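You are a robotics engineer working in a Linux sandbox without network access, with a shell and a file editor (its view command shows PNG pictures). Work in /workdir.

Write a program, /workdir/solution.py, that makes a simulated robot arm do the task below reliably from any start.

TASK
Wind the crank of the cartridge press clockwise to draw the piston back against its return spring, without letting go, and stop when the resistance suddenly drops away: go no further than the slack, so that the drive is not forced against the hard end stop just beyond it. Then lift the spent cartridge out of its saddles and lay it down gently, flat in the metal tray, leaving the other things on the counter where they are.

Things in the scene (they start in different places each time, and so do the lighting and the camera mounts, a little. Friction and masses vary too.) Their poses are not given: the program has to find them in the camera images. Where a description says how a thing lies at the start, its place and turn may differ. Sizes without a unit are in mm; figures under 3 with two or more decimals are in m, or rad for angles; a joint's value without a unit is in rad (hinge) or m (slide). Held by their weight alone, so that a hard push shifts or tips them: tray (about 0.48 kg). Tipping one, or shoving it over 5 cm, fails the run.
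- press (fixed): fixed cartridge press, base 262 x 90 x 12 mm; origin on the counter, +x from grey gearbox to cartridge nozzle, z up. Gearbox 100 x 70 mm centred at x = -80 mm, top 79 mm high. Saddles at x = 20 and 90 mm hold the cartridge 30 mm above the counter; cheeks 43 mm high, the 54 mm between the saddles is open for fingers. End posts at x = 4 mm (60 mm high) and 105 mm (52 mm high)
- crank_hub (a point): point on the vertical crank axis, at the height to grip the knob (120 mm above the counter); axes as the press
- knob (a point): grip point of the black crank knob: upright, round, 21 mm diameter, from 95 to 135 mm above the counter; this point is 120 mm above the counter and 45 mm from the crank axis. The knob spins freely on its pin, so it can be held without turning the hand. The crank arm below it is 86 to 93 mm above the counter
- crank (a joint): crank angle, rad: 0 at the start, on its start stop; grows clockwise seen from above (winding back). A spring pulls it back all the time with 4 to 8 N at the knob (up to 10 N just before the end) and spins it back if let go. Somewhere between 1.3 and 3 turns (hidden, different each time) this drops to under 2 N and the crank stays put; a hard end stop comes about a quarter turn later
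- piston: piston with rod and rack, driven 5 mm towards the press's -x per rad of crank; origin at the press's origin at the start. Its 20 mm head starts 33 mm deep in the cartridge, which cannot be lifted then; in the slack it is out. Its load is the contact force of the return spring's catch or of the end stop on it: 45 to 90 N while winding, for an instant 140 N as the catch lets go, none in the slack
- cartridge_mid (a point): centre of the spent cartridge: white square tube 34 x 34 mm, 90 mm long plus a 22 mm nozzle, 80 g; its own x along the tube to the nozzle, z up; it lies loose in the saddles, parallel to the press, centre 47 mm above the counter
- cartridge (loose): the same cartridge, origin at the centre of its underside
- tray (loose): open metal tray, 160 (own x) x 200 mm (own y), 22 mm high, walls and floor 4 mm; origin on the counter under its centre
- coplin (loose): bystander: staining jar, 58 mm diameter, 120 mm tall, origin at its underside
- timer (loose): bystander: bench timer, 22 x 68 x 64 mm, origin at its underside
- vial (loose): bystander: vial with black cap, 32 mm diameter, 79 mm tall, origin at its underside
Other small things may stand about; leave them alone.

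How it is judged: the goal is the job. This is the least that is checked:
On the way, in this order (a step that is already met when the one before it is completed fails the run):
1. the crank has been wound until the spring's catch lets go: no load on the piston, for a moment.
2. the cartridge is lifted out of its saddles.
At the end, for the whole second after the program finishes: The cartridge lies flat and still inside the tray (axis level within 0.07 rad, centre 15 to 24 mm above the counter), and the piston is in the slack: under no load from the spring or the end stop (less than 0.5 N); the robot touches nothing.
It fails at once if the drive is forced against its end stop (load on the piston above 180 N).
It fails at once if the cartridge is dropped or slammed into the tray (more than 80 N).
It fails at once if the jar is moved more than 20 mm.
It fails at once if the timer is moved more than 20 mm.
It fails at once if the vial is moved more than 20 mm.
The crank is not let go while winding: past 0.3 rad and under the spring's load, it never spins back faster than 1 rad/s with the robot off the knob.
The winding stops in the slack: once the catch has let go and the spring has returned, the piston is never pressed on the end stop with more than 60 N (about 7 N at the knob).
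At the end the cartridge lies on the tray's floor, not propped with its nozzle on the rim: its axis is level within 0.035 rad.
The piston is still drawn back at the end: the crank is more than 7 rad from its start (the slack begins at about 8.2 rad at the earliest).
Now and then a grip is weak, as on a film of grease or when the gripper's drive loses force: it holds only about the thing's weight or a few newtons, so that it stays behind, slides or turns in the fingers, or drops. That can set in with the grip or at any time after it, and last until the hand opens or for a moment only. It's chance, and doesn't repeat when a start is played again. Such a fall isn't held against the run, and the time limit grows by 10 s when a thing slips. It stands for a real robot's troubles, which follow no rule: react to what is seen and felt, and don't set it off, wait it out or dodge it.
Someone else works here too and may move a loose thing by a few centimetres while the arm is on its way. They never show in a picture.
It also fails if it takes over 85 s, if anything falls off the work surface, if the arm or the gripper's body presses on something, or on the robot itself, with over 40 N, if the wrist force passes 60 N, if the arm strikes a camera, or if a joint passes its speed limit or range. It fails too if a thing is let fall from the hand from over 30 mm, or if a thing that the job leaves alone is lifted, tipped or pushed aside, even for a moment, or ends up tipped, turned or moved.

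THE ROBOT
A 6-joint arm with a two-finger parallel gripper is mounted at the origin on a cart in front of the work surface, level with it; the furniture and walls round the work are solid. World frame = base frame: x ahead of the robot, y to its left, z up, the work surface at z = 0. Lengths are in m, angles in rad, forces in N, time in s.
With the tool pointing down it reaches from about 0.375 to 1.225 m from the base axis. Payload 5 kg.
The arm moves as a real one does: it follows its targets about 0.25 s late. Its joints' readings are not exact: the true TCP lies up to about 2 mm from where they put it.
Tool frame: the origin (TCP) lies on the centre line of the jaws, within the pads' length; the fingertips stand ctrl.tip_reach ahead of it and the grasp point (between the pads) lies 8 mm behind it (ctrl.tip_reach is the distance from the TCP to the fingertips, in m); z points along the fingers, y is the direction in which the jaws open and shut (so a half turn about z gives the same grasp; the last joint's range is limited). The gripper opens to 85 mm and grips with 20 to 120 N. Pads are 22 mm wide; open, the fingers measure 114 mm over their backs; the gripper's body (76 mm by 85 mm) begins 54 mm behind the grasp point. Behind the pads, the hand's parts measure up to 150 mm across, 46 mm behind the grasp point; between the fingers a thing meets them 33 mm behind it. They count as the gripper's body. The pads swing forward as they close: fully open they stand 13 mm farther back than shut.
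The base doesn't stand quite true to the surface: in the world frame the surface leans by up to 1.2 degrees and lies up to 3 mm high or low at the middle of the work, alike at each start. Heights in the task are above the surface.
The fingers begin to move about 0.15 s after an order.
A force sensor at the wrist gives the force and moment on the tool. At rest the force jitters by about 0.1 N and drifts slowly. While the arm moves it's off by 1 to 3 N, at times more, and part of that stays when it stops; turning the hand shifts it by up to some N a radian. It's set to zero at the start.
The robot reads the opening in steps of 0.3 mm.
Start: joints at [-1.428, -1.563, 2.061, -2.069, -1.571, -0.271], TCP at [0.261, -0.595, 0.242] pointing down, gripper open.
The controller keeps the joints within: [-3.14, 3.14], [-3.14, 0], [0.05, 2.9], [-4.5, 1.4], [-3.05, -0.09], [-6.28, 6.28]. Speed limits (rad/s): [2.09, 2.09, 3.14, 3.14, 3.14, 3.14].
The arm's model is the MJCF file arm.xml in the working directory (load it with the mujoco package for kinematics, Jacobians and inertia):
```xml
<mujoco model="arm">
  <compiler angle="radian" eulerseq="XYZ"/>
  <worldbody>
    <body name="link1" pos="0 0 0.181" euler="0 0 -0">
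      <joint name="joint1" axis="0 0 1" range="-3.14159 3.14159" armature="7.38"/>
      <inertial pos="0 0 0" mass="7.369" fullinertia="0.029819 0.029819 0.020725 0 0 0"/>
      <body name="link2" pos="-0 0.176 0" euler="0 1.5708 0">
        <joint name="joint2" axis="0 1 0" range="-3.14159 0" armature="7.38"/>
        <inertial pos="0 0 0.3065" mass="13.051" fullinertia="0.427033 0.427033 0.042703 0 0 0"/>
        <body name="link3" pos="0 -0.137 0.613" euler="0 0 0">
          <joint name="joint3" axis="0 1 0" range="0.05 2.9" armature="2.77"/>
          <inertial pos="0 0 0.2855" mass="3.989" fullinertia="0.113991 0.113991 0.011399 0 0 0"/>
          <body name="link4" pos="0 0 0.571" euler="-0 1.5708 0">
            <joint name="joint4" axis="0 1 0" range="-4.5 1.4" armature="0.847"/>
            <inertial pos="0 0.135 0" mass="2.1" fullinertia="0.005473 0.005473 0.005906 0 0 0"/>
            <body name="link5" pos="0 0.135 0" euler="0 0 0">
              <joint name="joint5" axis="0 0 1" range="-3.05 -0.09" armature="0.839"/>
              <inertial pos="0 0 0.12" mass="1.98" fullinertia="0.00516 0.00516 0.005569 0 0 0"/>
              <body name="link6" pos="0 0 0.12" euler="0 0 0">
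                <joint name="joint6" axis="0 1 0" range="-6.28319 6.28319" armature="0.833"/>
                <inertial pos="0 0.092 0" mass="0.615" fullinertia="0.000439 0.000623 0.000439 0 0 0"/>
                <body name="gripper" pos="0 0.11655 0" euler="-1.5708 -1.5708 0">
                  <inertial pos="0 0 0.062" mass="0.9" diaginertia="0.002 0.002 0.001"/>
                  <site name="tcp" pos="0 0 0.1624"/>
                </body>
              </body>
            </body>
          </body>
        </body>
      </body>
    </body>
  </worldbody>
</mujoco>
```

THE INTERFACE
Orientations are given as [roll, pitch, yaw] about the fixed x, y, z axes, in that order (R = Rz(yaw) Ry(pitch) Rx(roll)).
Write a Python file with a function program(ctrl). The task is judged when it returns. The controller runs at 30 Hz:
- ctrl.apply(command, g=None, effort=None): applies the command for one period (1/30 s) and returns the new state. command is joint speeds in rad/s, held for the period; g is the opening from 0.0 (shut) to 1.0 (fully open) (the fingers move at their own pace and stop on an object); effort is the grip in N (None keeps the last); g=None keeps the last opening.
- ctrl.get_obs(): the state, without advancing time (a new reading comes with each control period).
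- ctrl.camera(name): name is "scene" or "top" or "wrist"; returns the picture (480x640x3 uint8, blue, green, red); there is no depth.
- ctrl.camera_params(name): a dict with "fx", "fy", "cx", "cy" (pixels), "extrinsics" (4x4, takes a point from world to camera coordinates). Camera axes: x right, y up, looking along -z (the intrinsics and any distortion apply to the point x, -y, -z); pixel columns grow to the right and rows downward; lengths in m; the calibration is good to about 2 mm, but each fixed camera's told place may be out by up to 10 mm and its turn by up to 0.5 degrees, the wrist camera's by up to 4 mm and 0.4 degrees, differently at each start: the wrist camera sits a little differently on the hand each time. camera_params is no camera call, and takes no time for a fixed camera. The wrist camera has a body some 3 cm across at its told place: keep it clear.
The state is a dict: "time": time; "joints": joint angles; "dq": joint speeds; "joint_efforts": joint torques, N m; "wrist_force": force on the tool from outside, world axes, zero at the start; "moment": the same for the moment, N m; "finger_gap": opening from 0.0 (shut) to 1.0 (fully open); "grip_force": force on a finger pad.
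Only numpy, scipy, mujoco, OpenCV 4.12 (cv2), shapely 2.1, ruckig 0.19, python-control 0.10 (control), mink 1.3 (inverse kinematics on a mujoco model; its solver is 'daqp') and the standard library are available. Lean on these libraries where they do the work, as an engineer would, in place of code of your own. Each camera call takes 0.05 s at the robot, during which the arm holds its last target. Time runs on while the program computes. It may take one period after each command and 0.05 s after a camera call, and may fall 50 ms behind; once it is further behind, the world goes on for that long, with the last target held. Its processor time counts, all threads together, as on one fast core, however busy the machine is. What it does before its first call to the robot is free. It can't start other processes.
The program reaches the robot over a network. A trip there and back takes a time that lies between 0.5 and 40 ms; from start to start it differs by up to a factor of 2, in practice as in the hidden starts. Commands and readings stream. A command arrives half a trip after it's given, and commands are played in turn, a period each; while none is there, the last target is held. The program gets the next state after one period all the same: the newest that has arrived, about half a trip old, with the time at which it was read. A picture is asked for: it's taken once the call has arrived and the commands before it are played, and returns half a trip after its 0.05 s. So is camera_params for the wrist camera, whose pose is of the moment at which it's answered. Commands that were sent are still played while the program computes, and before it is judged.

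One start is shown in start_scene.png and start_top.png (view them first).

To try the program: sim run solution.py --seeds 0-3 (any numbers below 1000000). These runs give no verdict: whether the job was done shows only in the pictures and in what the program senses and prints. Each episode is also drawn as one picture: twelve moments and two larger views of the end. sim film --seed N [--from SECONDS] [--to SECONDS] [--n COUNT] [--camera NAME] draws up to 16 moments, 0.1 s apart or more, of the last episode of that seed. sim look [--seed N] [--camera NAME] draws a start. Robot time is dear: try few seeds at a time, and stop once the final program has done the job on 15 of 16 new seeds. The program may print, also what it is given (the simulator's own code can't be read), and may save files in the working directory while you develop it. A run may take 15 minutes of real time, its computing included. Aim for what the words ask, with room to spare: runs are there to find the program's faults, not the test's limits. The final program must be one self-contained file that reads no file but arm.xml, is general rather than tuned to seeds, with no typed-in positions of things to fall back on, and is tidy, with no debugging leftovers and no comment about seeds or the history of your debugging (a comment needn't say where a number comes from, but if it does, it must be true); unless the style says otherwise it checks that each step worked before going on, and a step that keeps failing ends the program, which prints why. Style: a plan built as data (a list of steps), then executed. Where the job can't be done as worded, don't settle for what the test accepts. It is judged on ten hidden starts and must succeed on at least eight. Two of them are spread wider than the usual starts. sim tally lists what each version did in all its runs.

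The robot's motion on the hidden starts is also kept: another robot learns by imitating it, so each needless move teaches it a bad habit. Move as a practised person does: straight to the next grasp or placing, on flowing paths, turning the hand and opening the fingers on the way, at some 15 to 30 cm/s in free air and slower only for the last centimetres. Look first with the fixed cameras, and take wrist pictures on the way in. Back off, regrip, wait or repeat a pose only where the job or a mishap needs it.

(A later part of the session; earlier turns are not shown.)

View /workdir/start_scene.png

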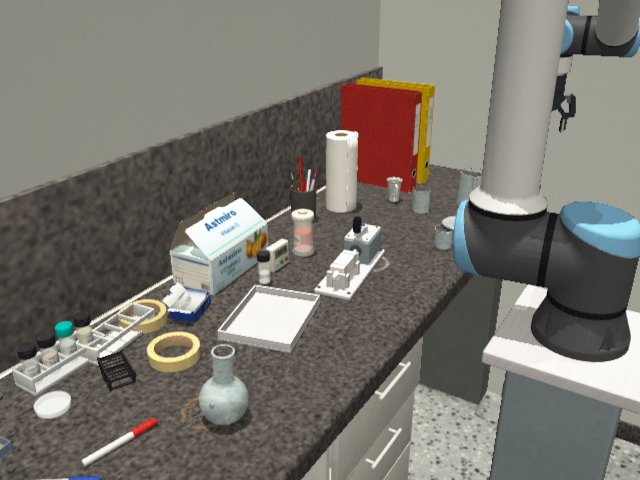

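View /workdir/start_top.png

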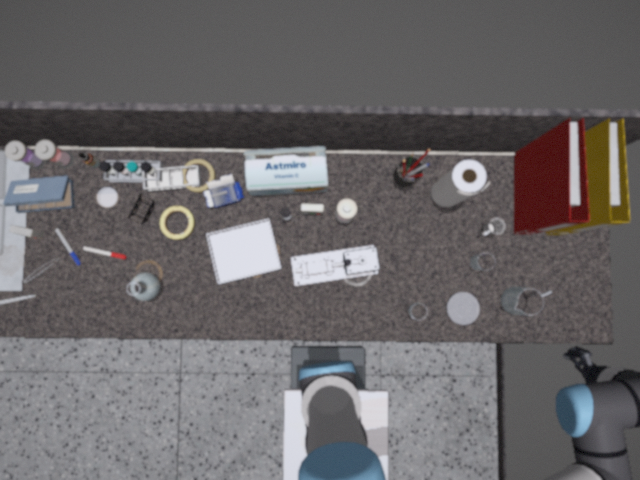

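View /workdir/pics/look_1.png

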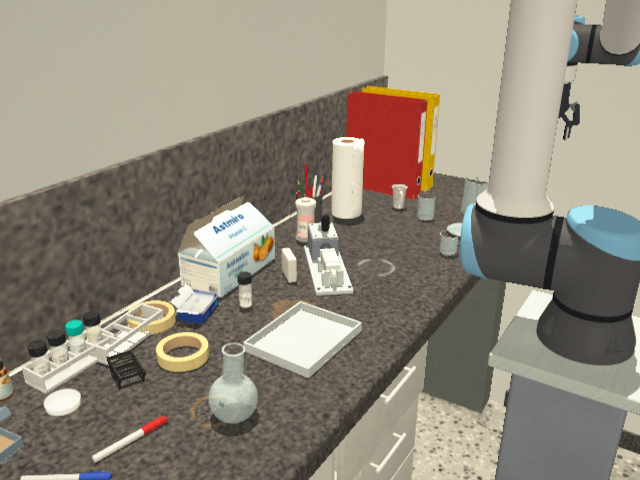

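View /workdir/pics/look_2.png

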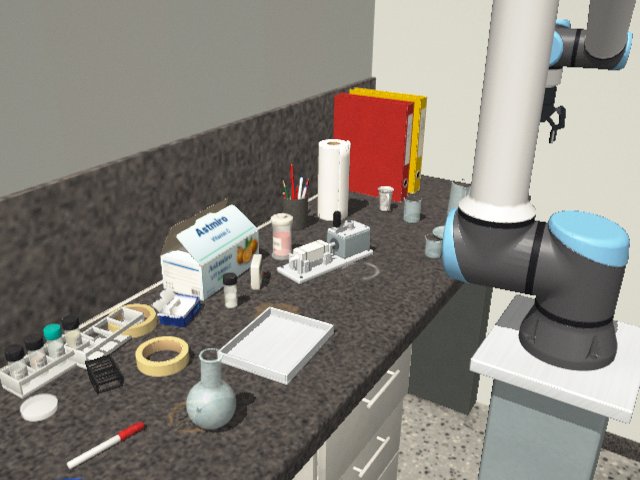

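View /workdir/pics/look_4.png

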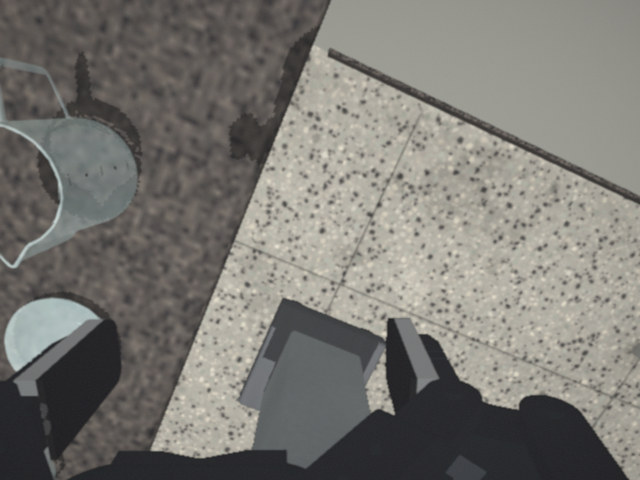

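```bash
cd /workdir; mkdir -p data dev; cat > dev/cap.py <<'E'
import pickle, time, os, numpy as np
def program(ctrl):
    d={'obs':ctrl.get_obs(),'tip':ctrl.tip_reach}
    for n in ('scene','top','wrist'):
        d[n]=(ctrl.camera(n),ctrl.camera_params(n))
    print([a for a in dir(ctrl) if not a.startswith('_')], ctrl.get_obs(), ctrl.tip_reach)
    for n in ('scene','top','wrist'): print(n,d[n][1])
    pickle.dump(d,open('/workdir/data/cap_%d.pkl'%time.time_ns(),'wb'))
E
time sim run dev/cap.py --seeds 0-1; ls data pics
```

```text
seed 0: ran (1.5 s)
  peaks (forces smoothed over 0.04 s; joint_speed as a share of its limit): {'wrist_N': 0.03, 'joint_speed': 0.0}
  printed:
    ['PlanningError', 'apply', 'camera', 'camera_params', 'get_obs', 'tip_reach'] {'time': 0.2, 'joints': array([-1.42798665, -1.56329276,  2.06120896, -2.06883819, -1.57080164,
           -0.27102422]), 'dq': array([ 3.61611297e-05,  8.73412256e-04,  4.14341207e-04, -1.32255438e-03,
            1.29733641e-03, -1.49433091e-03]), 'joint_efforts': array([-4.36804795e-01, -4.14850160e+01, -4.16579046e+01, -4.12646806e+00,
           -4.98246296e-03, -1.55429942e-02]), 'wrist_force': array([-0.1390482 , -0.03392689, -0.13585371]), 'moment': array([-0.01288795, -0.00372851,  0.02271376]), 'grip_force': 0.0, 'finger_gap': 1.0000819672131147} 0.011
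    scene {'fx': 630.9890870619091, 'fy': 630.9890870619091, 'cx': 310.3746707996152, 'cy': 248.00801333794072, 'extrinsics': array([[-0.85796662, -0.51291663, -0.02845697,  0.52442583],
           [ 0.20071336, -0.38569942,  0.90052768, -0.16848473],
           [-0.47287146,  0.766911  ,  0.43386645, -1.31767672],
           [ 0.        ,  0.        ,  0.        ,  1.        ]])}
    top {'fx': 456.80230374948263, 'fy': 456.80230374948263, 'cx': 316.1516688451411, 'cy': 247.098389645386, 'extrinsics': array([[-1.64454295e-04, -9.99971282e-01, -7.57679284e-03,
             9.76905787e-02],
           [ 9.96579095e-01, -7.90065768e-04,  8.26406871e-02,
            -6.16143864e-01],
           [-8.26443000e-02, -7.53728273e-03,  9.96550605e-01,
            -1.36119261e+00],
           [ 0.00000000e+00,  0.00000000e+00,  0.00000000e+00,
             1.00000000e+00]])}
    wrist {'fx': 440.39531185873545, 'fy': 440.39531185873545, 'cx': 322.0653183274742, 'cy': 244.27107518687407, 'extrinsics': array([[-9.15441498e-01, -4.02450984e-01, -2.64252973e-04,
            -2.45335842e-02],
           [ 3.88806926e-01, -8.84235923e-01, -2.58758588e-01,
            -5.94667340e-01],
           [ 1.03903986e-01, -2.36981093e-01,  9.65941987e-01,
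            -5.46774852e-01],
           [ 0.00000000e+00,  0.00000000e+00,  0.00000000e+00,
             1.00000000e+00]])}
seed 1: ran (1.52 s)
  peaks (forces smoothed over 0.04 s; joint_speed as a share of its limit): {'wrist_N': 0.03, 'joint_speed': 0.0}
  printed:
    ['PlanningError', 'apply', 'camera', 'camera_params', 'get_obs', 'tip_reach'] {'time': 0.2083, 'joints': array([-1.42800141, -1.56331283,  2.061181  , -2.06882334, -1.57080867,
           -0.27098441]), 'dq': array([ 0.00093316,  0.00073739, -0.00104151,  0.00152077,  0.00014285,
            0.00053067]), 'joint_efforts': array([-4.02181637e-01, -4.14298881e+01, -4.16311157e+01, -4.07550215e+00,
           -3.11702146e-02, -8.25523913e-03]), 'wrist_force': array([-0.06393584,  0.02272312, -0.05537145]), 'moment': array([0.01682479, 0.0015183 , 0.00409899]), 'grip_force': 0.0, 'finger_gap': 1.0000819672131147} 0.011
    scene {'fx': 630.9890870619091, 'fy': 630.9890870619091, 'cx': 310.3746707996152, 'cy': 248.00801333794072, 'extrinsics': array([[-0.83943925, -0.54333127, -0.01152713,  0.57709297],
           [ 0.22743686, -0.37049275,  0.9005596 , -0.17920121],
           [-0.49357291,  0.75334339,  0.43457971, -1.31008765],
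           [ 0.        ,  0.        ,  0.        ,  1.        ]])}
    top {'fx': 456.80230374948263, 'fy': 456.80230374948263, 'cx': 316.1516688451411, 'cy': 247.098389645386, 'extrinsics': array([[-0.01914239, -0.99979809, -0.006112  ,  0.09587496],
           [ 0.99810687, -0.01946667,  0.05834147, -0.57563978],
           [-0.05844867, -0.00498363,  0.99827798, -1.36859788],
           [ 0.        ,  0.        ,  0.        ,  1.        ]])}
    wrist {'fx': 440.39531185873545, 'fy': 440.39531185873545, 'cx': 322.0653183274742, 'cy': 244.27107518687407, 'extrinsics': array([[-9.15441475e-01, -4.02451036e-01, -2.64334119e-04,
            -2.45348774e-02],
           [ 3.88806990e-01, -8.84235880e-01, -2.58758637e-01,
            -5.94667641e-01],
           [ 1.03903948e-01, -2.36981163e-01,  9.65941974e-01,
            -5.46773036e-01],
           [ 0.00000000e+00,  0.00000000e+00,  0.00000000e+00,
             1.00000000e+00]])}
2 run
data:
cap_1799214176120736050.pkl
cap_1799214176159176678.pkl

pics:
look_1.png
look_2.png
look_3.png
look_4.png

real	0m3.496s
user	0m0.022s
sys	0m0.007s
```

```bash
cd /workdir; sed -i '/print/d' dev/cap.py; sim run dev/cap.py --seeds 2-23 >/dev/null; cat > dev/rect.py <<'E'
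import pickle,glob,numpy as np,cv2,mujoco
fs=sorted(glob.glob('data/cap_*.pkl'))
def proj(P,c):
    E=c['extrinsics'];p=P@E[:3,:3].T+E[:3,3]
    return np.stack([c['cx']+c['fx']*p[...,0]/-p[...,2],c['cy']-c['fy']*p[...,1]/-p[...,2]],-1)
T=[]
for f in fs:
    d=pickle.load(open(f,'rb'));im,c=d['top']
    X,Y=np.meshgrid(np.arange(.95,.35,-.002),np.arange(.55,-.3,-.002),indexing='ij')
    uv=proj(np.stack([X,Y,0*X+.012],-1),c).astype('f4')
    T.append(cv2.remap(im,uv[...,0],uv[...,1],cv2.INTER_CUBIC))
cv2.imwrite('pics/m.png',np.vstack([np.hstack(T[i:i+4]) for i in range(0,24,4)]))
m=mujoco.MjModel.from_xml_path('arm.xml');D=mujoco.MjData(m);D.qpos[:]=d['obs']['joints'];mujoco.mj_forward(m,D)
Tt=np.eye(4);Tt[:3,:3]=D.site_xmat[0].reshape(3,3);Tt[:3,3]=D.site_xpos[0]
np.set_printoptions(precision=4,suppress=True)
print(Tt);print(np.linalg.inv(Tt)@np.linalg.inv(d['wrist'][1]['extrinsics']))
print(np.linalg.inv(d['scene'][1]['extrinsics']),np.linalg.inv(d['top'][1]['extrinsics']))
E
python dev/rect.py
```

View /workdir/pics/m.png

```text
[[ 0.4021 -0.9156  0.      0.2614]
 [-0.9156 -0.4021 -0.0002 -0.5952]
 [ 0.0002  0.     -1.      0.2424]
 [ 0.      0.      0.      1.    ]]
[[ 0.0004  0.9659  0.2589  0.0659]
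 [ 1.     -0.0005  0.0002  0.0244]
 [ 0.0003  0.2589 -0.9659 -0.1319]
 [ 0.      0.      0.      1.    ]]
[[-0.8397  0.2408 -0.4867 -0.1456]
 [-0.543  -0.369   0.7543  1.2118]
 [ 0.002   0.8977  0.4407  0.7418]
 [ 0.      0.      0.      1.    ]] [[ 0.0178  0.9966 -0.0809  0.4814]
 [-0.9998  0.0187  0.0109  0.0728]
 [ 0.0124  0.0807  0.9967  1.4289]
 [ 0.      0.      0.      1.    ]]
```

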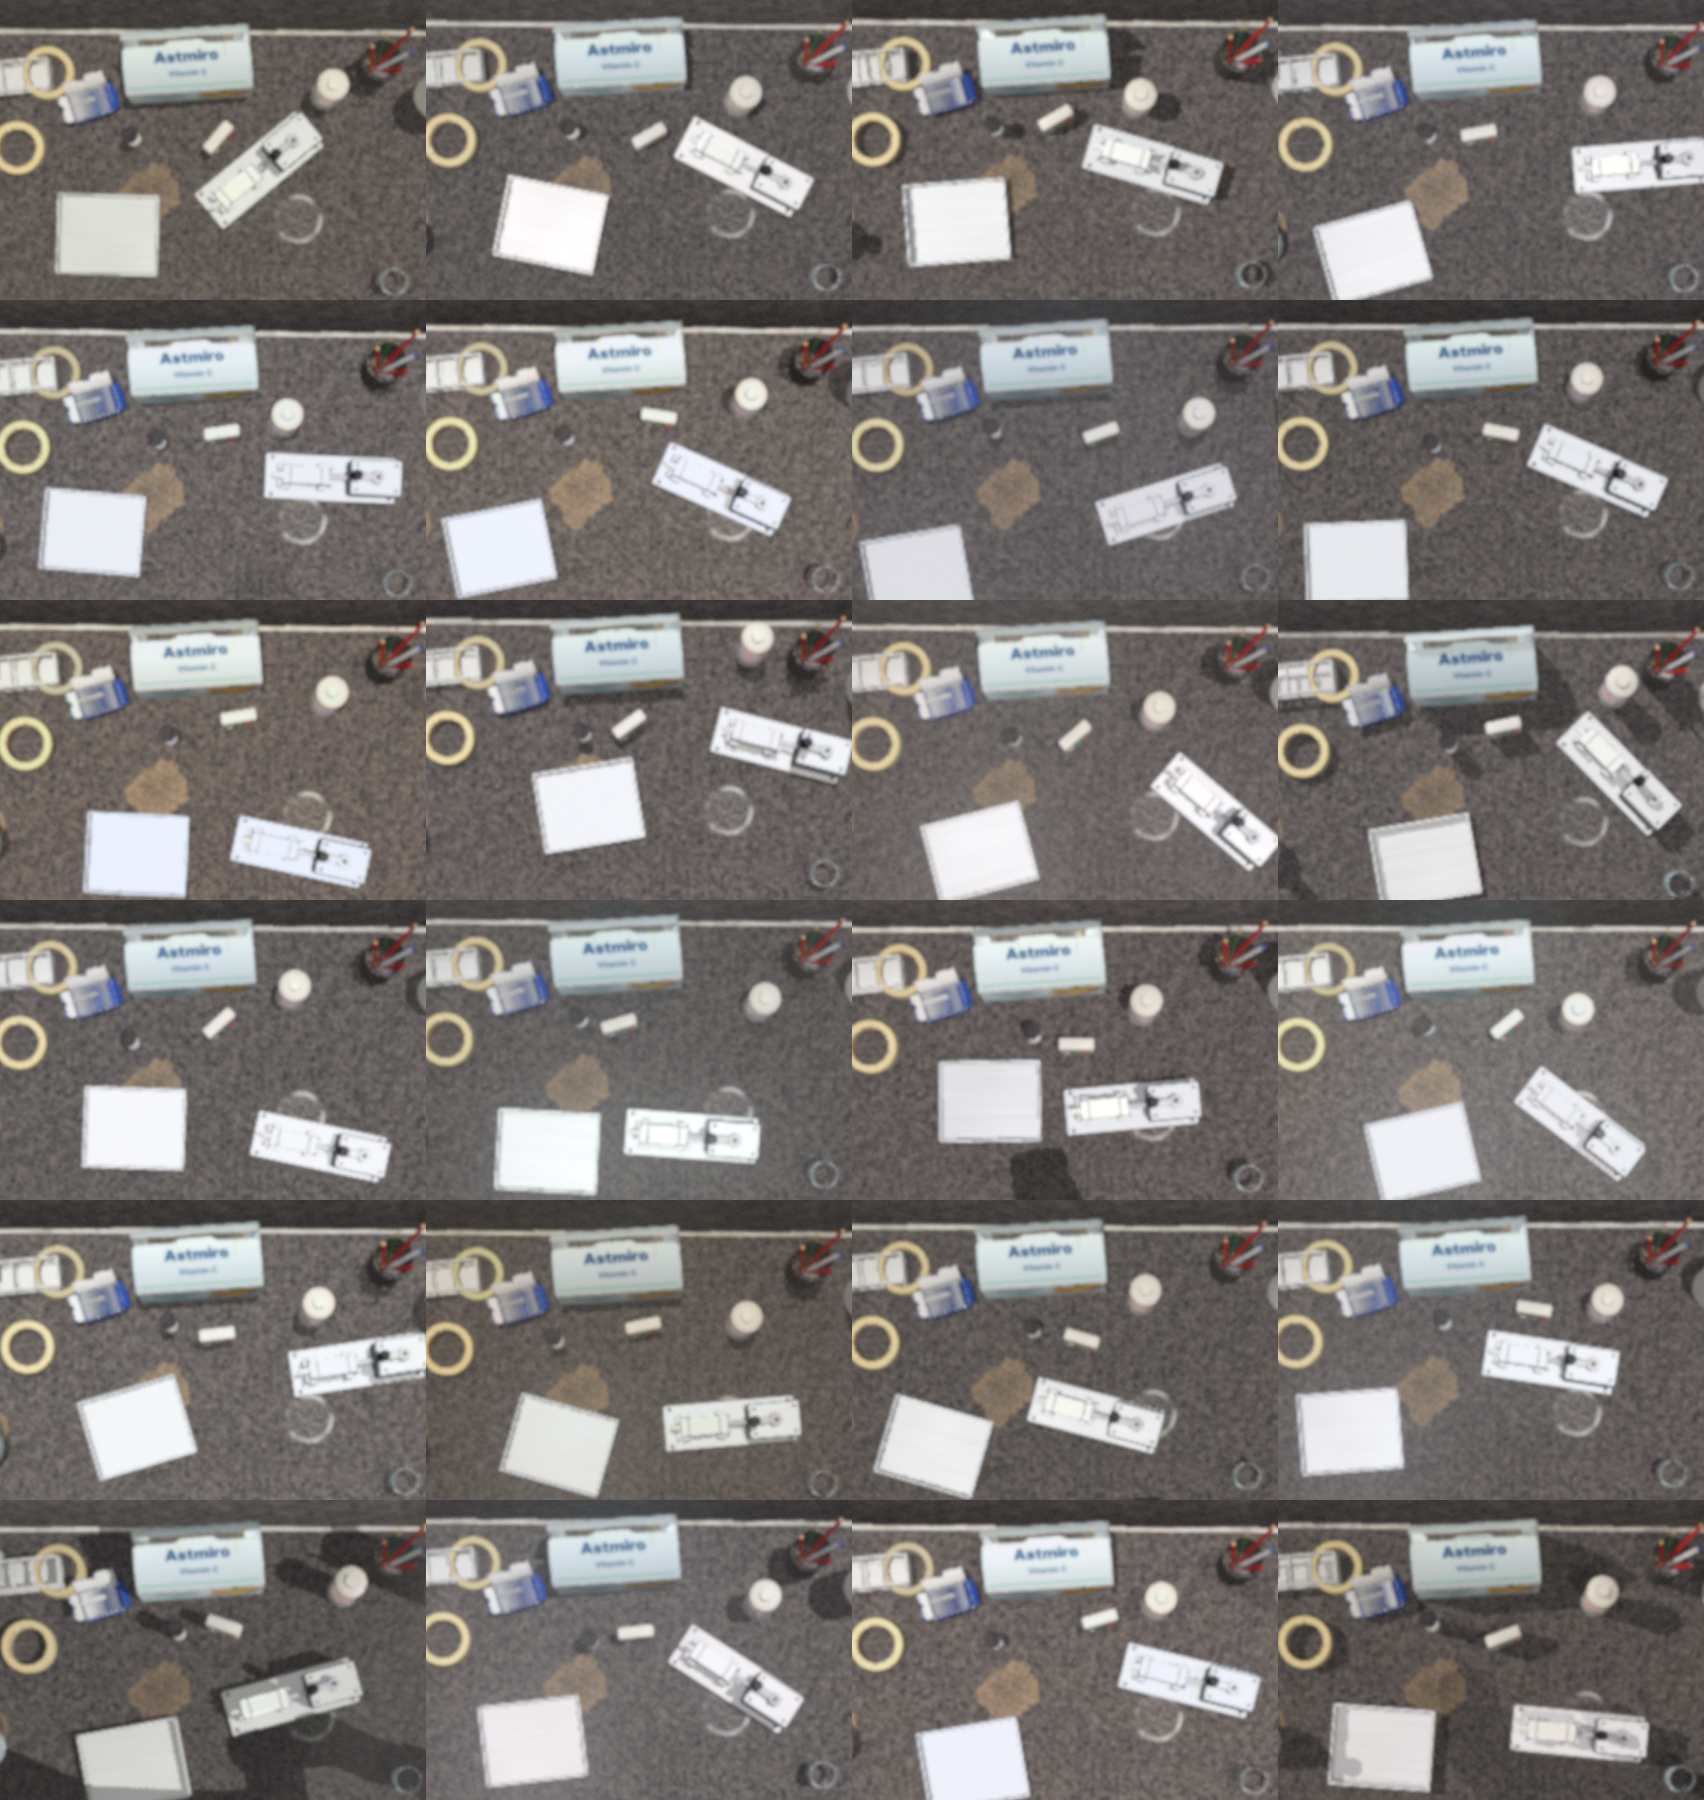

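```bash
cd /workdir; cat > dev/w.py <<'E'
import pickle,glob,numpy as np,cv2
fs=sorted(glob.glob('data/cap_*.pkl'))
D=[pickle.load(open(f,'rb')) for f in fs]
T=[(255*(d['wrist'][0][270:480,0:560]/255.)**.6).astype('u1') for d in D]
cv2.imwrite('pics/m.png',np.vstack([np.hstack(T[i:i+3]) for i in range(0,18,3)]))
for d in D[:5]: print(d['wrist'][1]['extrinsics'][:3,3],d['obs']['joints'],d['wrist'][1]['fx'])
E
python dev/w.py
```

View /workdir/pics/m.png

```text
[-0.02453488 -0.59466764 -0.54677304] [-1.42799432 -1.56328479  2.06120592 -2.06882231 -1.57079126 -0.27098377] 440.39531185873545
[-0.02453358 -0.59466734 -0.54677485] [-1.42802723 -1.56331495  2.06125181 -2.06878955 -1.57080056 -0.27107082] 440.39531185873545
[-0.02453439 -0.59467141 -0.54677078] [-1.42795003 -1.56328366  2.06122708 -2.06879262 -1.57082706 -0.27095737] 440.39531185873545
[-0.02453353 -0.59466818 -0.54677415] [-1.42798194 -1.56328958  2.06119422 -2.06879636 -1.57074697 -0.27100111] 440.39531185873545
[-0.02453565 -0.59466668 -0.54677279] [-1.42798657 -1.5632834   2.06121779 -2.06876997 -1.5707844  -0.27100335] 440.39531185873545
```

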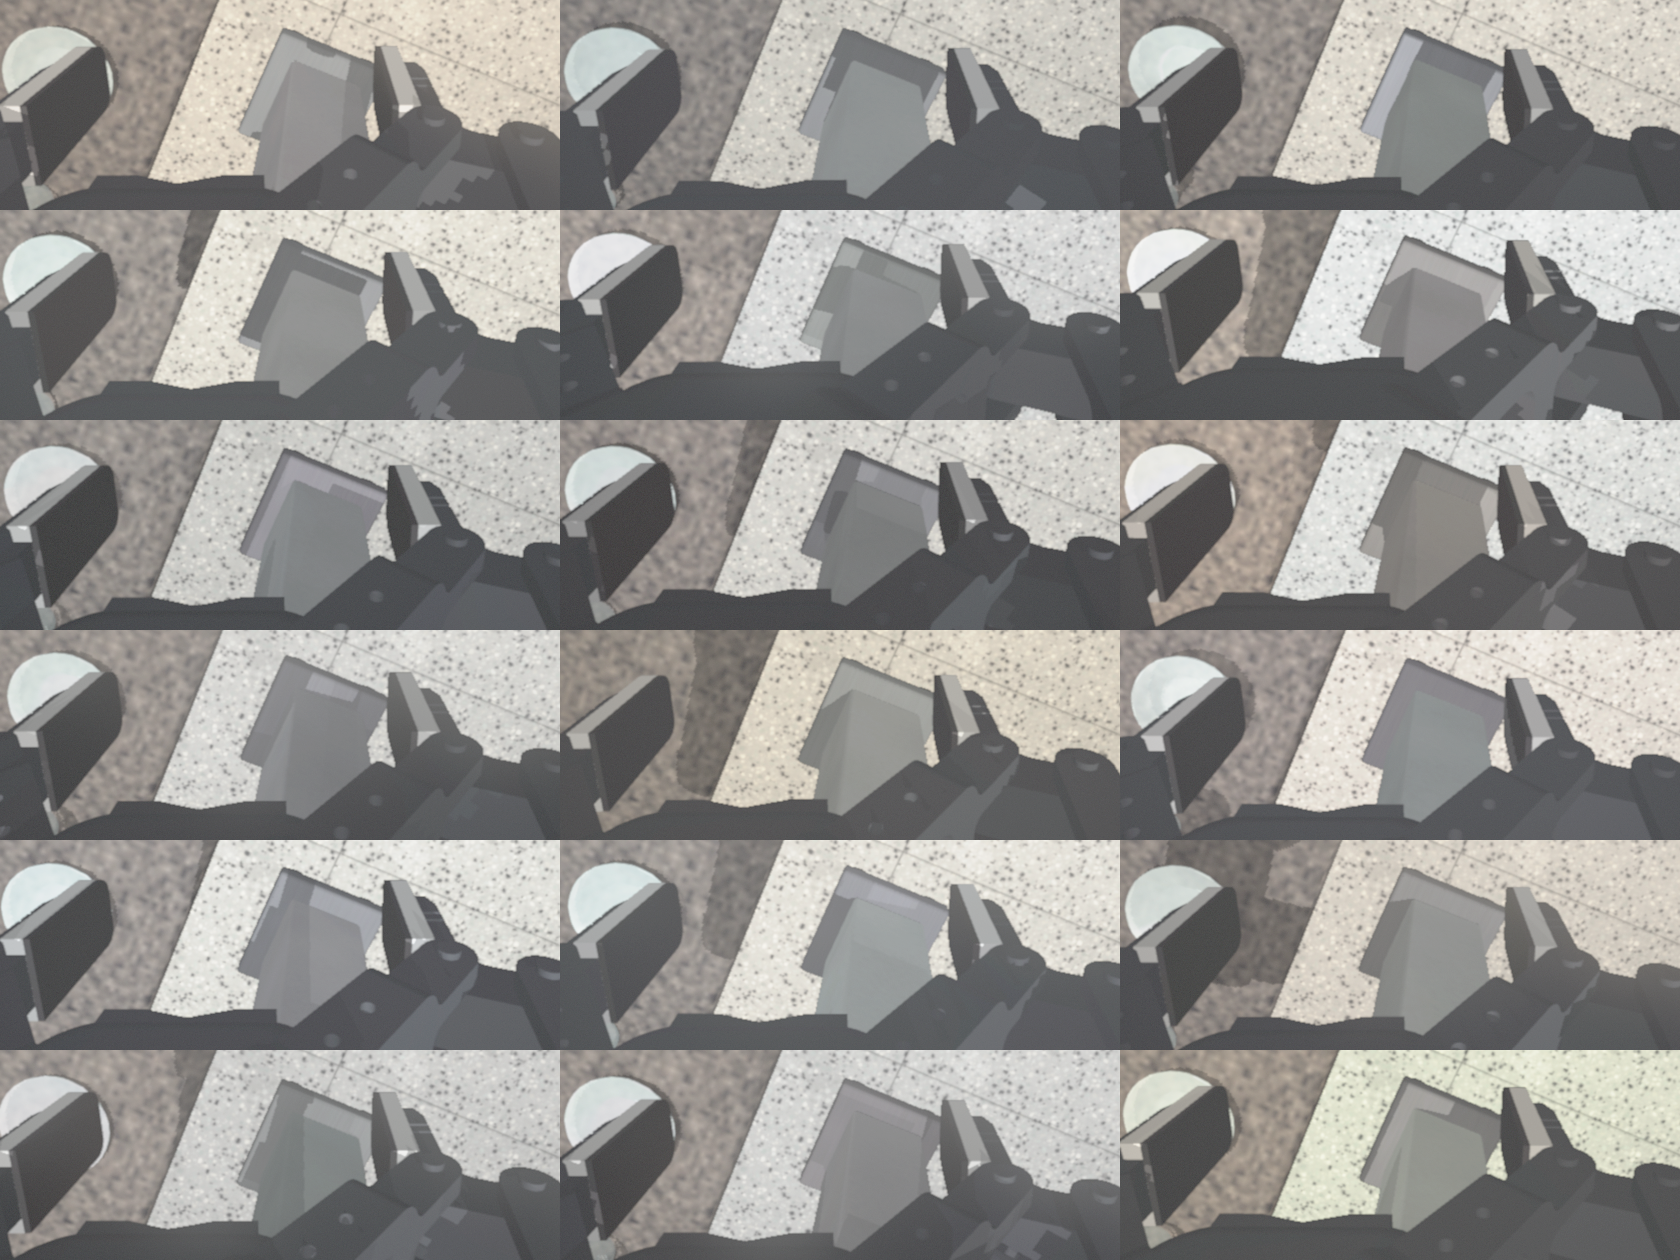

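```bash
cd /workdir; cat > dev/lib.py <<'E'
import numpy as np,cv2,mujoco
from scipy.spatial.transform import Rotation as Rot
cv2.setNumThreads(1)
def proj(P,c):
    E=c['extrinsics'];p=P@E[:3,:3].T+E[:3,3]
    return np.stack([c['cx']+c['fx']*p[...,0]/-p[...,2],c['cy']-c['fy']*p[...,1]/-p[...,2]],-1)
def find_rect(im,c,size,z,res=.004):
    g=cv2.cvtColor(im,cv2.COLOR_BGR2GRAY).astype('f4')
    xs=np.arange(.25,1.1,res);ys=np.arange(-.7,.7,res)
    X,Y=np.meshgrid(xs,ys)
    uv=proj(np.stack([X,Y,0*X+z],-1),c).astype('f4')
    m=cv2.remap(g,uv[...,0],uv[...,1],cv2.INTER_LINEAR)
    lo,hi=np.median(m),np.percentile(m,96)
    m=np.clip((m-lo)/(.6*(hi-lo)),0,1).astype('f4')
    n=int(np.hypot(*size)/2/res)+6
    A,B=np.meshgrid(np.arange(-n,n+1)*res,np.arange(-n,n+1)*res)
    out=[]
    for yaw in np.radians(np.arange(0,180,4)):
        a=A*np.cos(yaw)+B*np.sin(yaw);b=-A*np.sin(yaw)+B*np.cos(yaw)
        d=np.maximum(abs(a)-size[0]/2,abs(b)-size[1]/2)
        ins=d<0;edge=ins&(d>-.012);ring=(d>0)&(d<.012)
        K=.5*ins/ins.sum()+.5*edge/edge.sum()-ring/ring.sum()
        s=cv2.filter2D(m,-1,K.astype('f4'))
        i=np.unravel_index(s.argmax(),s.shape);out.append((s[i],X[i],Y[i],yaw))
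    return np.array(max(out))
E
cat > dev/t1.py <<'E'
import pickle,glob,time,sys;sys.path.insert(0,'dev')
from lib import *
np.set_printoptions(precision=3,suppress=True)
for f in sorted(glob.glob('data/cap_*.pkl')):
    d=pickle.load(open(f,'rb'));t=time.time()
    print(find_rect(*d['top'],(.262,.09),.012),find_rect(*d['top'],(.16,.2),.022),time.time()-t)
E
python dev/t1.py
```

```text
[0.674 0.61  0.032 2.234] [0.826 0.482 0.332 0.   ] 0.3010554313659668
[ 0.638  0.618 -0.08   1.117] [0.645 0.498 0.3   2.932] 0.2919933795928955
[ 0.667  0.622 -0.048  1.257] [0.745 0.506 0.34  0.   ] 0.2973501682281494
[ 0.597  0.622 -0.168  1.676] [0.694 0.446 0.36  0.279] 0.30530381202697754
[ 0.671  0.594 -0.108  1.536] [0.755 0.486 0.364 0.   ] 0.30222272872924805
[ 0.669  0.574 -0.04   1.117] [0.737 0.454 0.4   0.209] 0.31169724464416504
[ 0.627  0.542 -0.072  1.885] [0.685 0.406 0.42  0.14 ] 0.2911264896392822
[ 0.633  0.61  -0.084  1.117] [0.855 0.426 0.392 0.   ] 0.2711813449859619
[ 0.621  0.446 -0.048  1.326] [0.786 0.442 0.276 0.   ] 0.2835972309112549
[ 0.638  0.662 -0.152  1.326] [0.688 0.538 0.224 0.14 ] 0.29576778411865234
[ 0.62   0.53  -0.172  0.838] [0.582 0.446 0.296 0.279] 0.29145026206970215
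[ 0.675  0.606 -0.128  0.768] [0.695 0.43  0.256 0.14 ] 0.30405473709106445
[ 0.608  0.458 -0.084  1.396] [0.803 0.494 0.28  0.   ] 0.28492259979248047
[0.558 0.478 0.016 1.466] [0.657 0.45  0.308 0.   ] 0.27702760696411133
[ 0.639  0.538 -0.008  1.676] [0.86  0.546 0.272 0.   ] 0.28080177307128906
[ 0.604  0.502 -0.052  0.908] [0.577 0.446 0.26  0.209] 0.28240084648132324
[ 0.607  0.622 -0.16   1.745] [0.671 0.494 0.276 0.279] 0.2909572124481201
[ 0.641  0.506 -0.056  1.676] [0.642 0.462 0.284 2.862] 0.28462886810302734
[0.706 0.518 0.064 1.326] [0.739 0.458 0.384 2.862] 0.28270554542541504
[0.676 0.626 0.008 1.396] [0.669 0.486 0.404 0.   ] 0.26388978958129883
[ 0.703  0.558 -0.036  1.815] [0.769 0.422 0.28  0.209] 0.2686023712158203
[ 0.622  0.594 -0.068  0.977] [0.56  0.466 0.336 0.   ] 0.28209495544433594
[ 0.664  0.59  -0.116  1.326] [0.686 0.422 0.308 0.14 ] 0.2937967777252197
[ 0.662  0.482 -0.048  1.466] [0.747 0.458 0.34  0.   ] 0.29528093338012695
```

```bash
cd /workdir; cat > dev/hover.py <<'E'
import sys,pickle,time;sys.path.insert(0,'/workdir/dev')
from lib import *
m=mujoco.MjModel.from_xml_path('arm.xml');D=mujoco.MjData(m)
def fk(q):
    D.qpos[:]=q;mujoco.mj_kinematics(m,D);mujoco.mj_comPos(m,D)
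    J=np.zeros((6,6));mujoco.mj_jacSite(m,D,J[:3],J[3:],0)
    return D.site_xpos[0].copy(),D.site_xmat[0].reshape(3,3).copy(),J
def ik(p,yaw,q):
    R=Rot.from_euler('xyz',[np.pi,0,yaw]).as_matrix();q=q.copy()
    for _ in range(30):
        a,B,J=fk(q);e=np.r_[p-a,Rot.from_matrix(R@B.T).as_rotvec()]
        d=np.linalg.solve(J,e);q+=d/max(1,abs(d).max()/.3)
    return q
def program(ctrl):
    top=(ctrl.camera('top'),ctrl.camera_params('top'))
    pics=[]
    def snap():
        t0=ctrl.get_obs()['time'];im=ctrl.camera('wrist');t1=ctrl.get_obs()['time'];cp=ctrl.camera_params('wrist');o=ctrl.get_obs();pics.append((im,cp,o));print(t0,t1,o['time'])
    snap()
    s,x,y,yaw=find_rect(*top,(.262,.09),.012)
    ex=np.array([np.cos(yaw),np.sin(yaw),0]);c=np.array([x,y,0])
    q=np.array(ctrl.get_obs()['joints']);log=[]
    def go(q1,T,w=20):
        nonlocal q
        q0=q.copy();n=int(T*30)
        for i in range(1,n+1+w):
            u=min(1,i/n);qq=q0+(q1-q0)*u**3*(10-15*u+6*u*u)
            o=ctrl.apply((qq-q)*30);q=qq;log.append((q.copy(),o))
    for dx,z,T in((-.035,.27,3),(-.035,.2,.7),(-.035,.165,.5),(.055,.17,.8)):
        go(ik(c+dx*ex+[0,0,z],yaw-np.pi,q),T);snap()
    pickle.dump(dict(top=top,pics=pics,log=log,press=(x,y,yaw)),open('/workdir/data/hov_%d.pkl'%time.time_ns(),'wb'))
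E
sim run dev/hover.py --seeds 0-1; cat > dev/t2.py <<'E'
import pickle,glob,numpy as np,cv2
D=[pickle.load(open(f,'rb')) for f in sorted(glob.glob('data/hov_*.pkl'))]
cv2.imwrite('pics/m.png',np.vstack([np.hstack([d['pics'][i][0] for d in D]) for i in range(1,5)]))
E
python dev/t2.py
```

View /workdir/pics/m.png

```text
seed 0: ran (9.53 s, 0.12 s of it while the program computed)
  peaks (forces smoothed over 0.04 s; joint_speed as a share of its limit): {'wrist_N': 0.81, 'joint_speed': 0.35}
  printed:
    0.0583 0.125 0.1333
    3.925 3.9917 4.0
    5.3667 5.4333 5.4417
    6.6083 6.6667 6.6833
    8.15 8.2167 8.2333
seed 1: ran (9.59 s, 0.13 s of it while the program computed)
  peaks (forces smoothed over 0.04 s; joint_speed as a share of its limit): {'wrist_N': 0.83, 'joint_speed': 0.34}
  printed:
    0.0583 0.125 0.1417
    3.9417 4.0083 4.025
    5.3917 5.4583 5.475
    6.6417 6.7083 6.725
    8.1917 8.2583 8.2833
seed 0 drawn, picture: /workdir/pics/film_26_0.png
seed 1 drawn, picture: /workdir/pics/film_26_1.png
2 run
```

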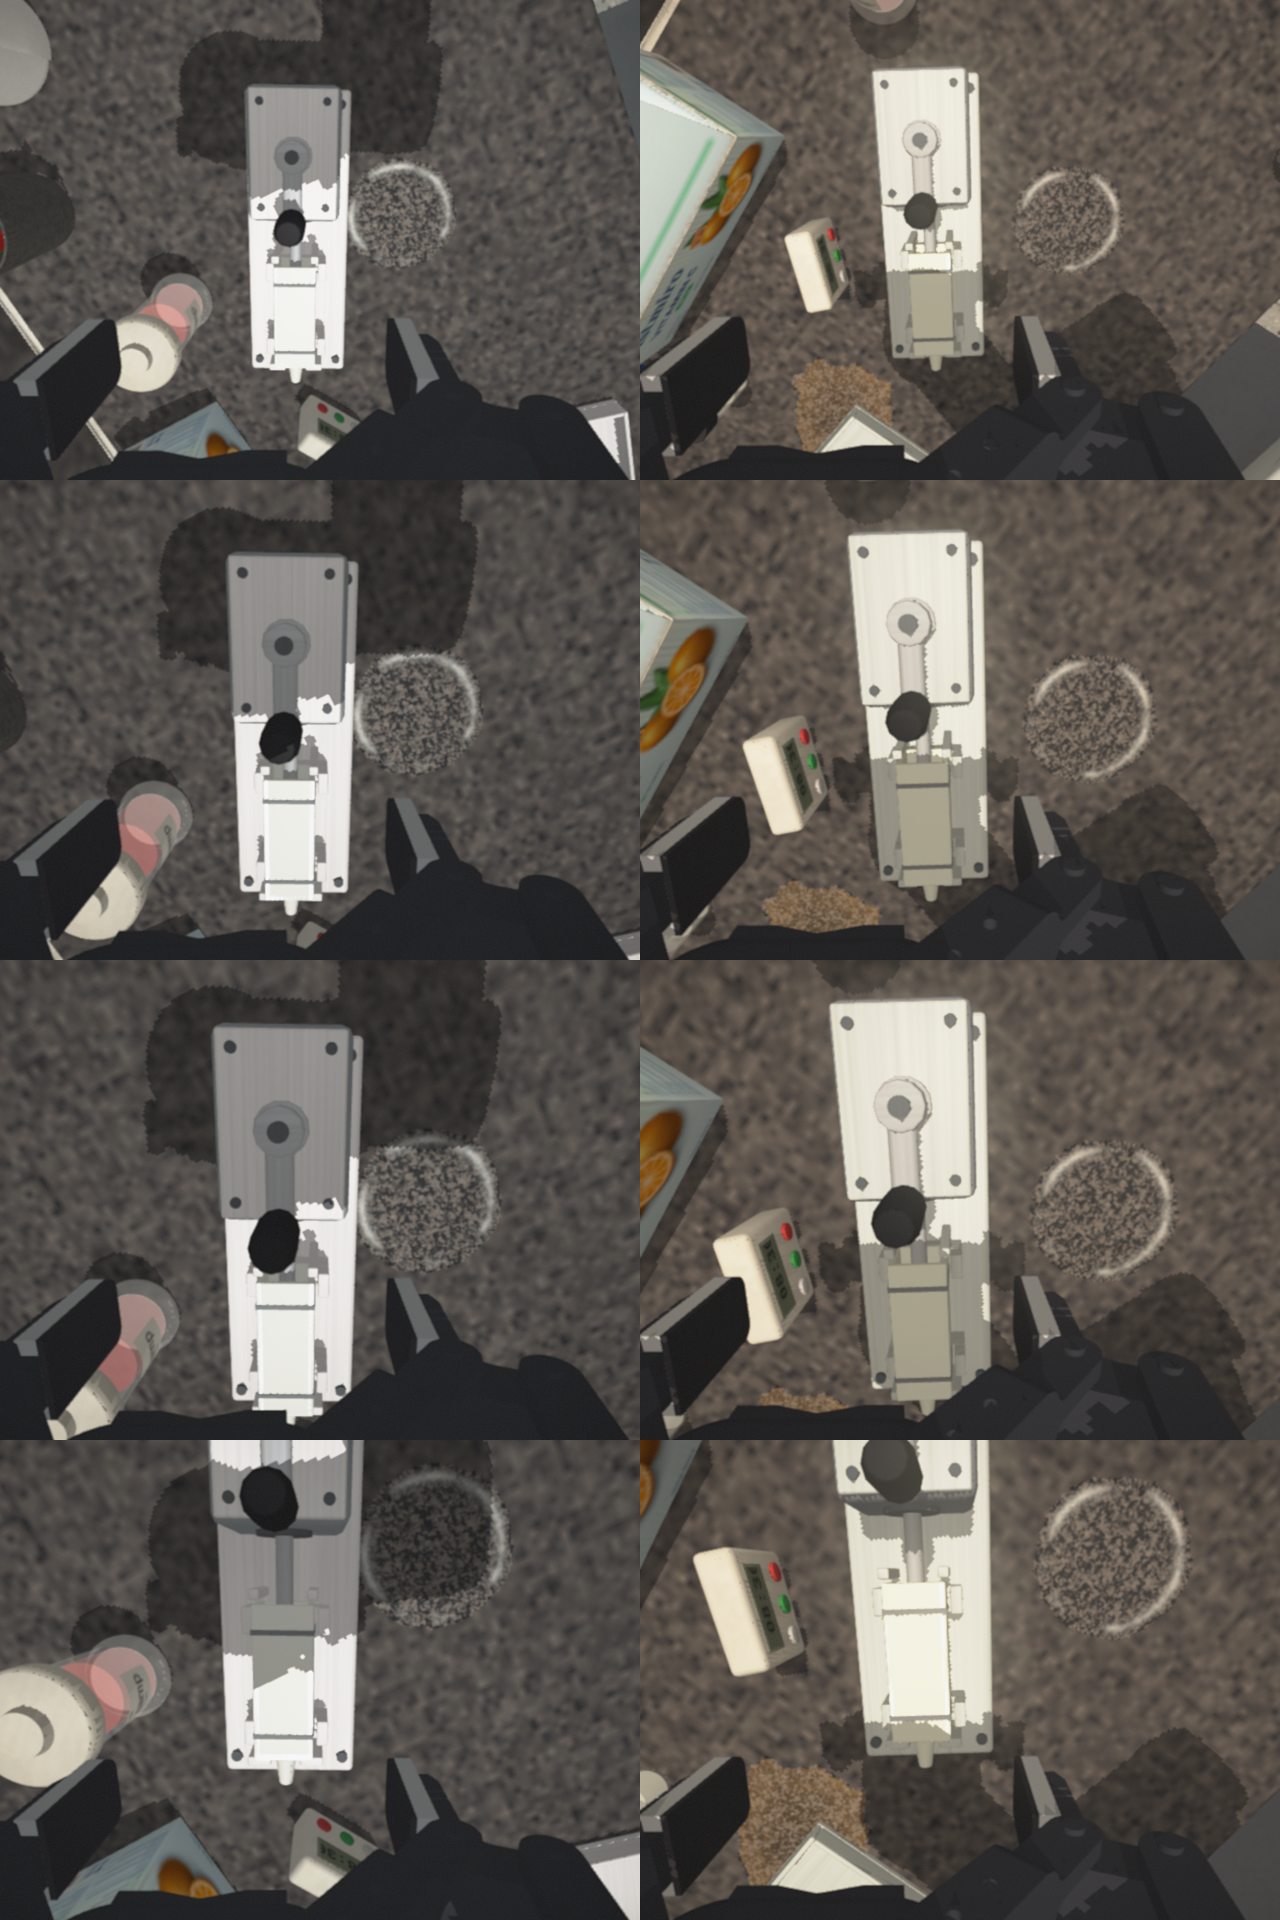

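```bash
cd /workdir; cat > dev/t3.py <<'E'
import pickle,glob,sys;sys.path.insert(0,'dev')
from lib import *
from hover import fk
from scipy.optimize import least_squares
np.set_printoptions(precision=4,suppress=True,linewidth=150)
D=[pickle.load(open(f,'rb')) for f in sorted(glob.glob('data/hov_*.pkl'))]
pts=[[{'a':(259,100),'b':(328,101),'c':(260,207),'d':(327,208),'h':(291,157),'e':(259,358),'f':(335,358)},
{'a':(242,93),'b':(330,94),'c':(246,228),'d':(327,228),'h':(284,166),'e':(248,402),'f':(338,402)},
{'a':(230,87),'b':(331,88),'c':(235,243),'d':(329,244),'h':(278,172),'e':(241,429),'f':(340,430)},
{'c':(228,57),'d':(329,59),'e':(236,315),'f':(341,316)}],
[{'a':(244,84),'b':(315,82),'c':(251,194),'d':(316,191),'h':(280,140),'e':(259,348),'f':(335,347)},
{'a':(223,72),'b':(311,69),'c':(234,210),'d':(316,208),'h':(268,144),'e':(246,389),'f':(338,387)},
{'a':(207,63),'b':(310,60),'c':(222,223),'d':(315,220),'h':(259,146),'e':(240,418),'f':(342,415)},
{'c':(212,33),'d':(315,30),'e':(235,302),'f':(341,299)}]]
for d,P in zip(D,pts):
    obs={}
    for (im,c,o),pp in zip(d['pics'][1:],P):
        g=cv2.cvtColor(im,cv2.COLOR_BGR2GRAY).astype('f4')
        for k,(u,v) in pp.items():
            r=8 if k!='h' else 14;w=g[v-r:v+r+1,u-r:u+r+1];cv=np.median(w[r-1:r+2,r-1:r+2]);M=(w<cv+.4*(np.median(w) -cv if k!='h' else np.percentile(w,70)-cv)).astype('u1')
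            n,l,s,ce=cv2.connectedComponentsWithStats(M);obs.setdefault(k,[]).append((c,ce[l[r,r]]+[u-r,v-r]))
    X={}
    for k,ob in obs.items():
        r=least_squares(lambda p:np.concatenate([proj(p,c)-uv for c,uv in ob]),[.55,0,.05]);X[k]=r.x;print(k,r.x,abs(r.fun).max())
    ex=(X['e']+X['f']-X['a']-X['b']);ex[2]=0;ex/=np.linalg.norm(ex);R=np.array([ex,np.cross([0,0,1],ex),[0,0,1]])
    o=(X['a']+X['b']+X['c']+X['d'])/4;o[2]=0
    for k in X: print(k,R@(X[k]-o)-[.08,0,0])
    print(o+.08*ex,d['press'])
    for im,c,ob in d['pics']:
        p,B,_=fk(ob['joints']);T=np.eye(4);T[:3,:3]=B;T[:3,3]=p;print((np.linalg.inv(T)@np.linalg.inv(c['extrinsics']))[:3].ravel(),ob['wrist_force'])
import matplotlib.pyplot as plt
d=D[0];t=np.array([o['time'] for q,o in d['log']]);Q=np.array([q for q,o in d['log']]);A=np.array([o['joints'] for q,o in d['log']]);V=np.array([o['dq'] for q,o in d['log']]);F=np.array([o['wrist_force'] for q,o in d['log']])
f,a=plt.subplots(3,figsize=(14,11));a[0].plot(t[1:],np.diff(Q,axis=0)*30,'--');a[0].set_prop_cycle(None);a[0].plot(t,V);a[1].plot(t,F);a[2].plot(t,Q-A);a[2].set_ylim(-.003,.003);plt.savefig('pics/m.png')
from scipy.signal import lfilter
for d in D:
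  t=np.array([o['time'] for q,o in d['log']])[:108];Q=np.array([q for q,o in d['log']])[:108];A=np.array([o['joints'] for q,o in d['log']])[:108]
  tt=np.arange(t[0]-.5,t[-1],.001)
  for j in range(6):
    def mod(x):
        u=np.interp(tt-x[0],t,Q[:,j])-Q[0,j]
        for tau in x[1:]:
            a=np.exp(-.001/tau);u=lfilter([1-a],[1,-a],u)
        return np.interp(t,tt,u)+Q[0,j]-A[:,j]
    r=least_squares(mod,[.1,.1,.03],bounds=(1e-3,1));print(j,r.x,abs(r.fun).max())
E
python dev/t3.py
```

View /workdir/pics/m.png

```text
a [ 0.5847 -0.1968  0.0675] 0.7330271366136998
b [ 0.5416 -0.1728  0.0963] 0.6493076741930963
c [ 0.6179 -0.1276  0.0767] 1.3128655179851876
d [ 0.575  -0.1061  0.0757] 1.0111231129296812
h [ 0.5816 -0.1501  0.0749] 0.2706135883030356
e [0.7023 0.01   0.0142] 0.7812483545594091
f [0.6351 0.0415 0.018 ] 1.3745820003722997
a [-0.1189 -0.025   0.0675]
b [-0.1167  0.0243  0.0963]
c [-0.0422 -0.0236  0.0767]
d [-0.0422  0.0244  0.0757]
h [-0.0786 -0.0013  0.0749]
e [ 0.1186 -0.0375  0.0142]
f [0.1168 0.0367 0.018 ]
[ 0.6156 -0.0793  0.    ] (np.float64(0.6180000000000003), np.float64(-0.0799999999999994), np.float64(1.117010721276371))
[ 0.0003  0.9659  0.2588  0.0659  1.     -0.0004  0.0002  0.0244  0.0003  0.2588 -0.9659 -0.1319] [-0.079  -0.103   0.0735]
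[ 0.0004  0.9659  0.2589  0.0659  1.     -0.0005  0.0002  0.0243  0.0003  0.2589 -0.9659 -0.1319] [-0.0159 -0.0736 -0.2754]
[ 0.0004  0.9659  0.2589  0.0659  1.     -0.0004  0.0001  0.0244  0.0003  0.2589 -0.9659 -0.1319] [ 0.0854 -0.2392  0.0888]
[ 0.0004  0.9659  0.2589  0.0659  1.     -0.0004  0.0001  0.0244  0.0002  0.2589 -0.9659 -0.1319] [ 0.5552 -0.1439 -0.0475]
[ 0.0003  0.9659  0.2588  0.0659  1.     -0.0004  0.0002  0.0243  0.0003  0.2588 -0.9659 -0.1319] [ 0.5764 -0.1361  0.0749]
a [ 0.7148 -0.0514  0.0699] 0.25596086607737334
b [ 0.6762 -0.0825  0.0746] 0.6713572197144799
c [0.6643 0.007  0.0769] 0.7697588906121098
d [ 0.6275 -0.0238  0.0768] 0.881760436922491
h [ 0.6708 -0.0365  0.0827] 0.13316552923652125
e [0.5722 0.1399 0.0135] 0.472022117459062
f [0.5163 0.0893 0.0195] 4.395377318513624
a [-0.1188 -0.0251  0.0699]
b [-0.118   0.0245  0.0746]
c [-0.0416 -0.0237  0.0769]
d [-0.0417  0.0243  0.0768]
h [-0.0792 -0.0009  0.0827]
e [ 0.1194 -0.038   0.0135]
f [0.1163 0.0374 0.0195]
[0.6195 0.0238 0.    ] (np.float64(0.6100000000000003), np.float64(0.032000000000000695), np.float64(2.234021442552742))
[ 0.0004  0.9659  0.2588  0.0659  1.     -0.0005  0.0002  0.0243  0.0003  0.2588 -0.9659 -0.1319] [ 0.0301 -0.0337 -0.0593]
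[ 0.0003  0.9659  0.2589  0.0659  1.     -0.0004  0.0002  0.0244  0.0003  0.2589 -0.9659 -0.1319] [ 0.0685  0.3514 -0.2274]
[ 0.0004  0.9659  0.2587  0.0659  1.     -0.0005  0.0002  0.0243  0.0004  0.2587 -0.9659 -0.132 ] [0.0747 0.3869 0.2491]
[ 0.0004  0.9659  0.2589  0.0659  1.     -0.0004  0.0002  0.0243  0.0003  0.2589 -0.9659 -0.1319] [0.1172 0.1927 0.1501]
[ 0.0004  0.9659  0.2589  0.0659  1.     -0.0004  0.0002  0.0244  0.0003  0.2589 -0.9659 -0.1319] [0.2785 0.1478 0.157 ]
0 [0.0402 0.1225 0.085 ] 0.0001346644108304318
1 [0.0989 0.1434 0.007 ] 7.926694330762096e-05
2 [0.0506 0.0984 0.0982] 0.00010135627845109241
3 [0.0342 0.1067 0.1068] 5.797589643741219e-05
4 [0.1  0.1  0.03] 0.00010161037585887378
5 [0.0384 0.1276 0.0817] 9.095518598417618e-05
0 [0.0539 0.1313 0.0711] 9.616883310376023e-05
1 [0.0648 0.1141 0.0786] 6.017971951499668e-05
2 [0.0587 0.0874 0.0196] 9.82292245144123e-05
3 [0.0849 0.1503 0.0225] 7.767719099671666e-05
4 [0.1  0.1  0.03] 0.00012749517783805508
5 [0.0487 0.1309 0.0765] 6.907041934345326e-05
```

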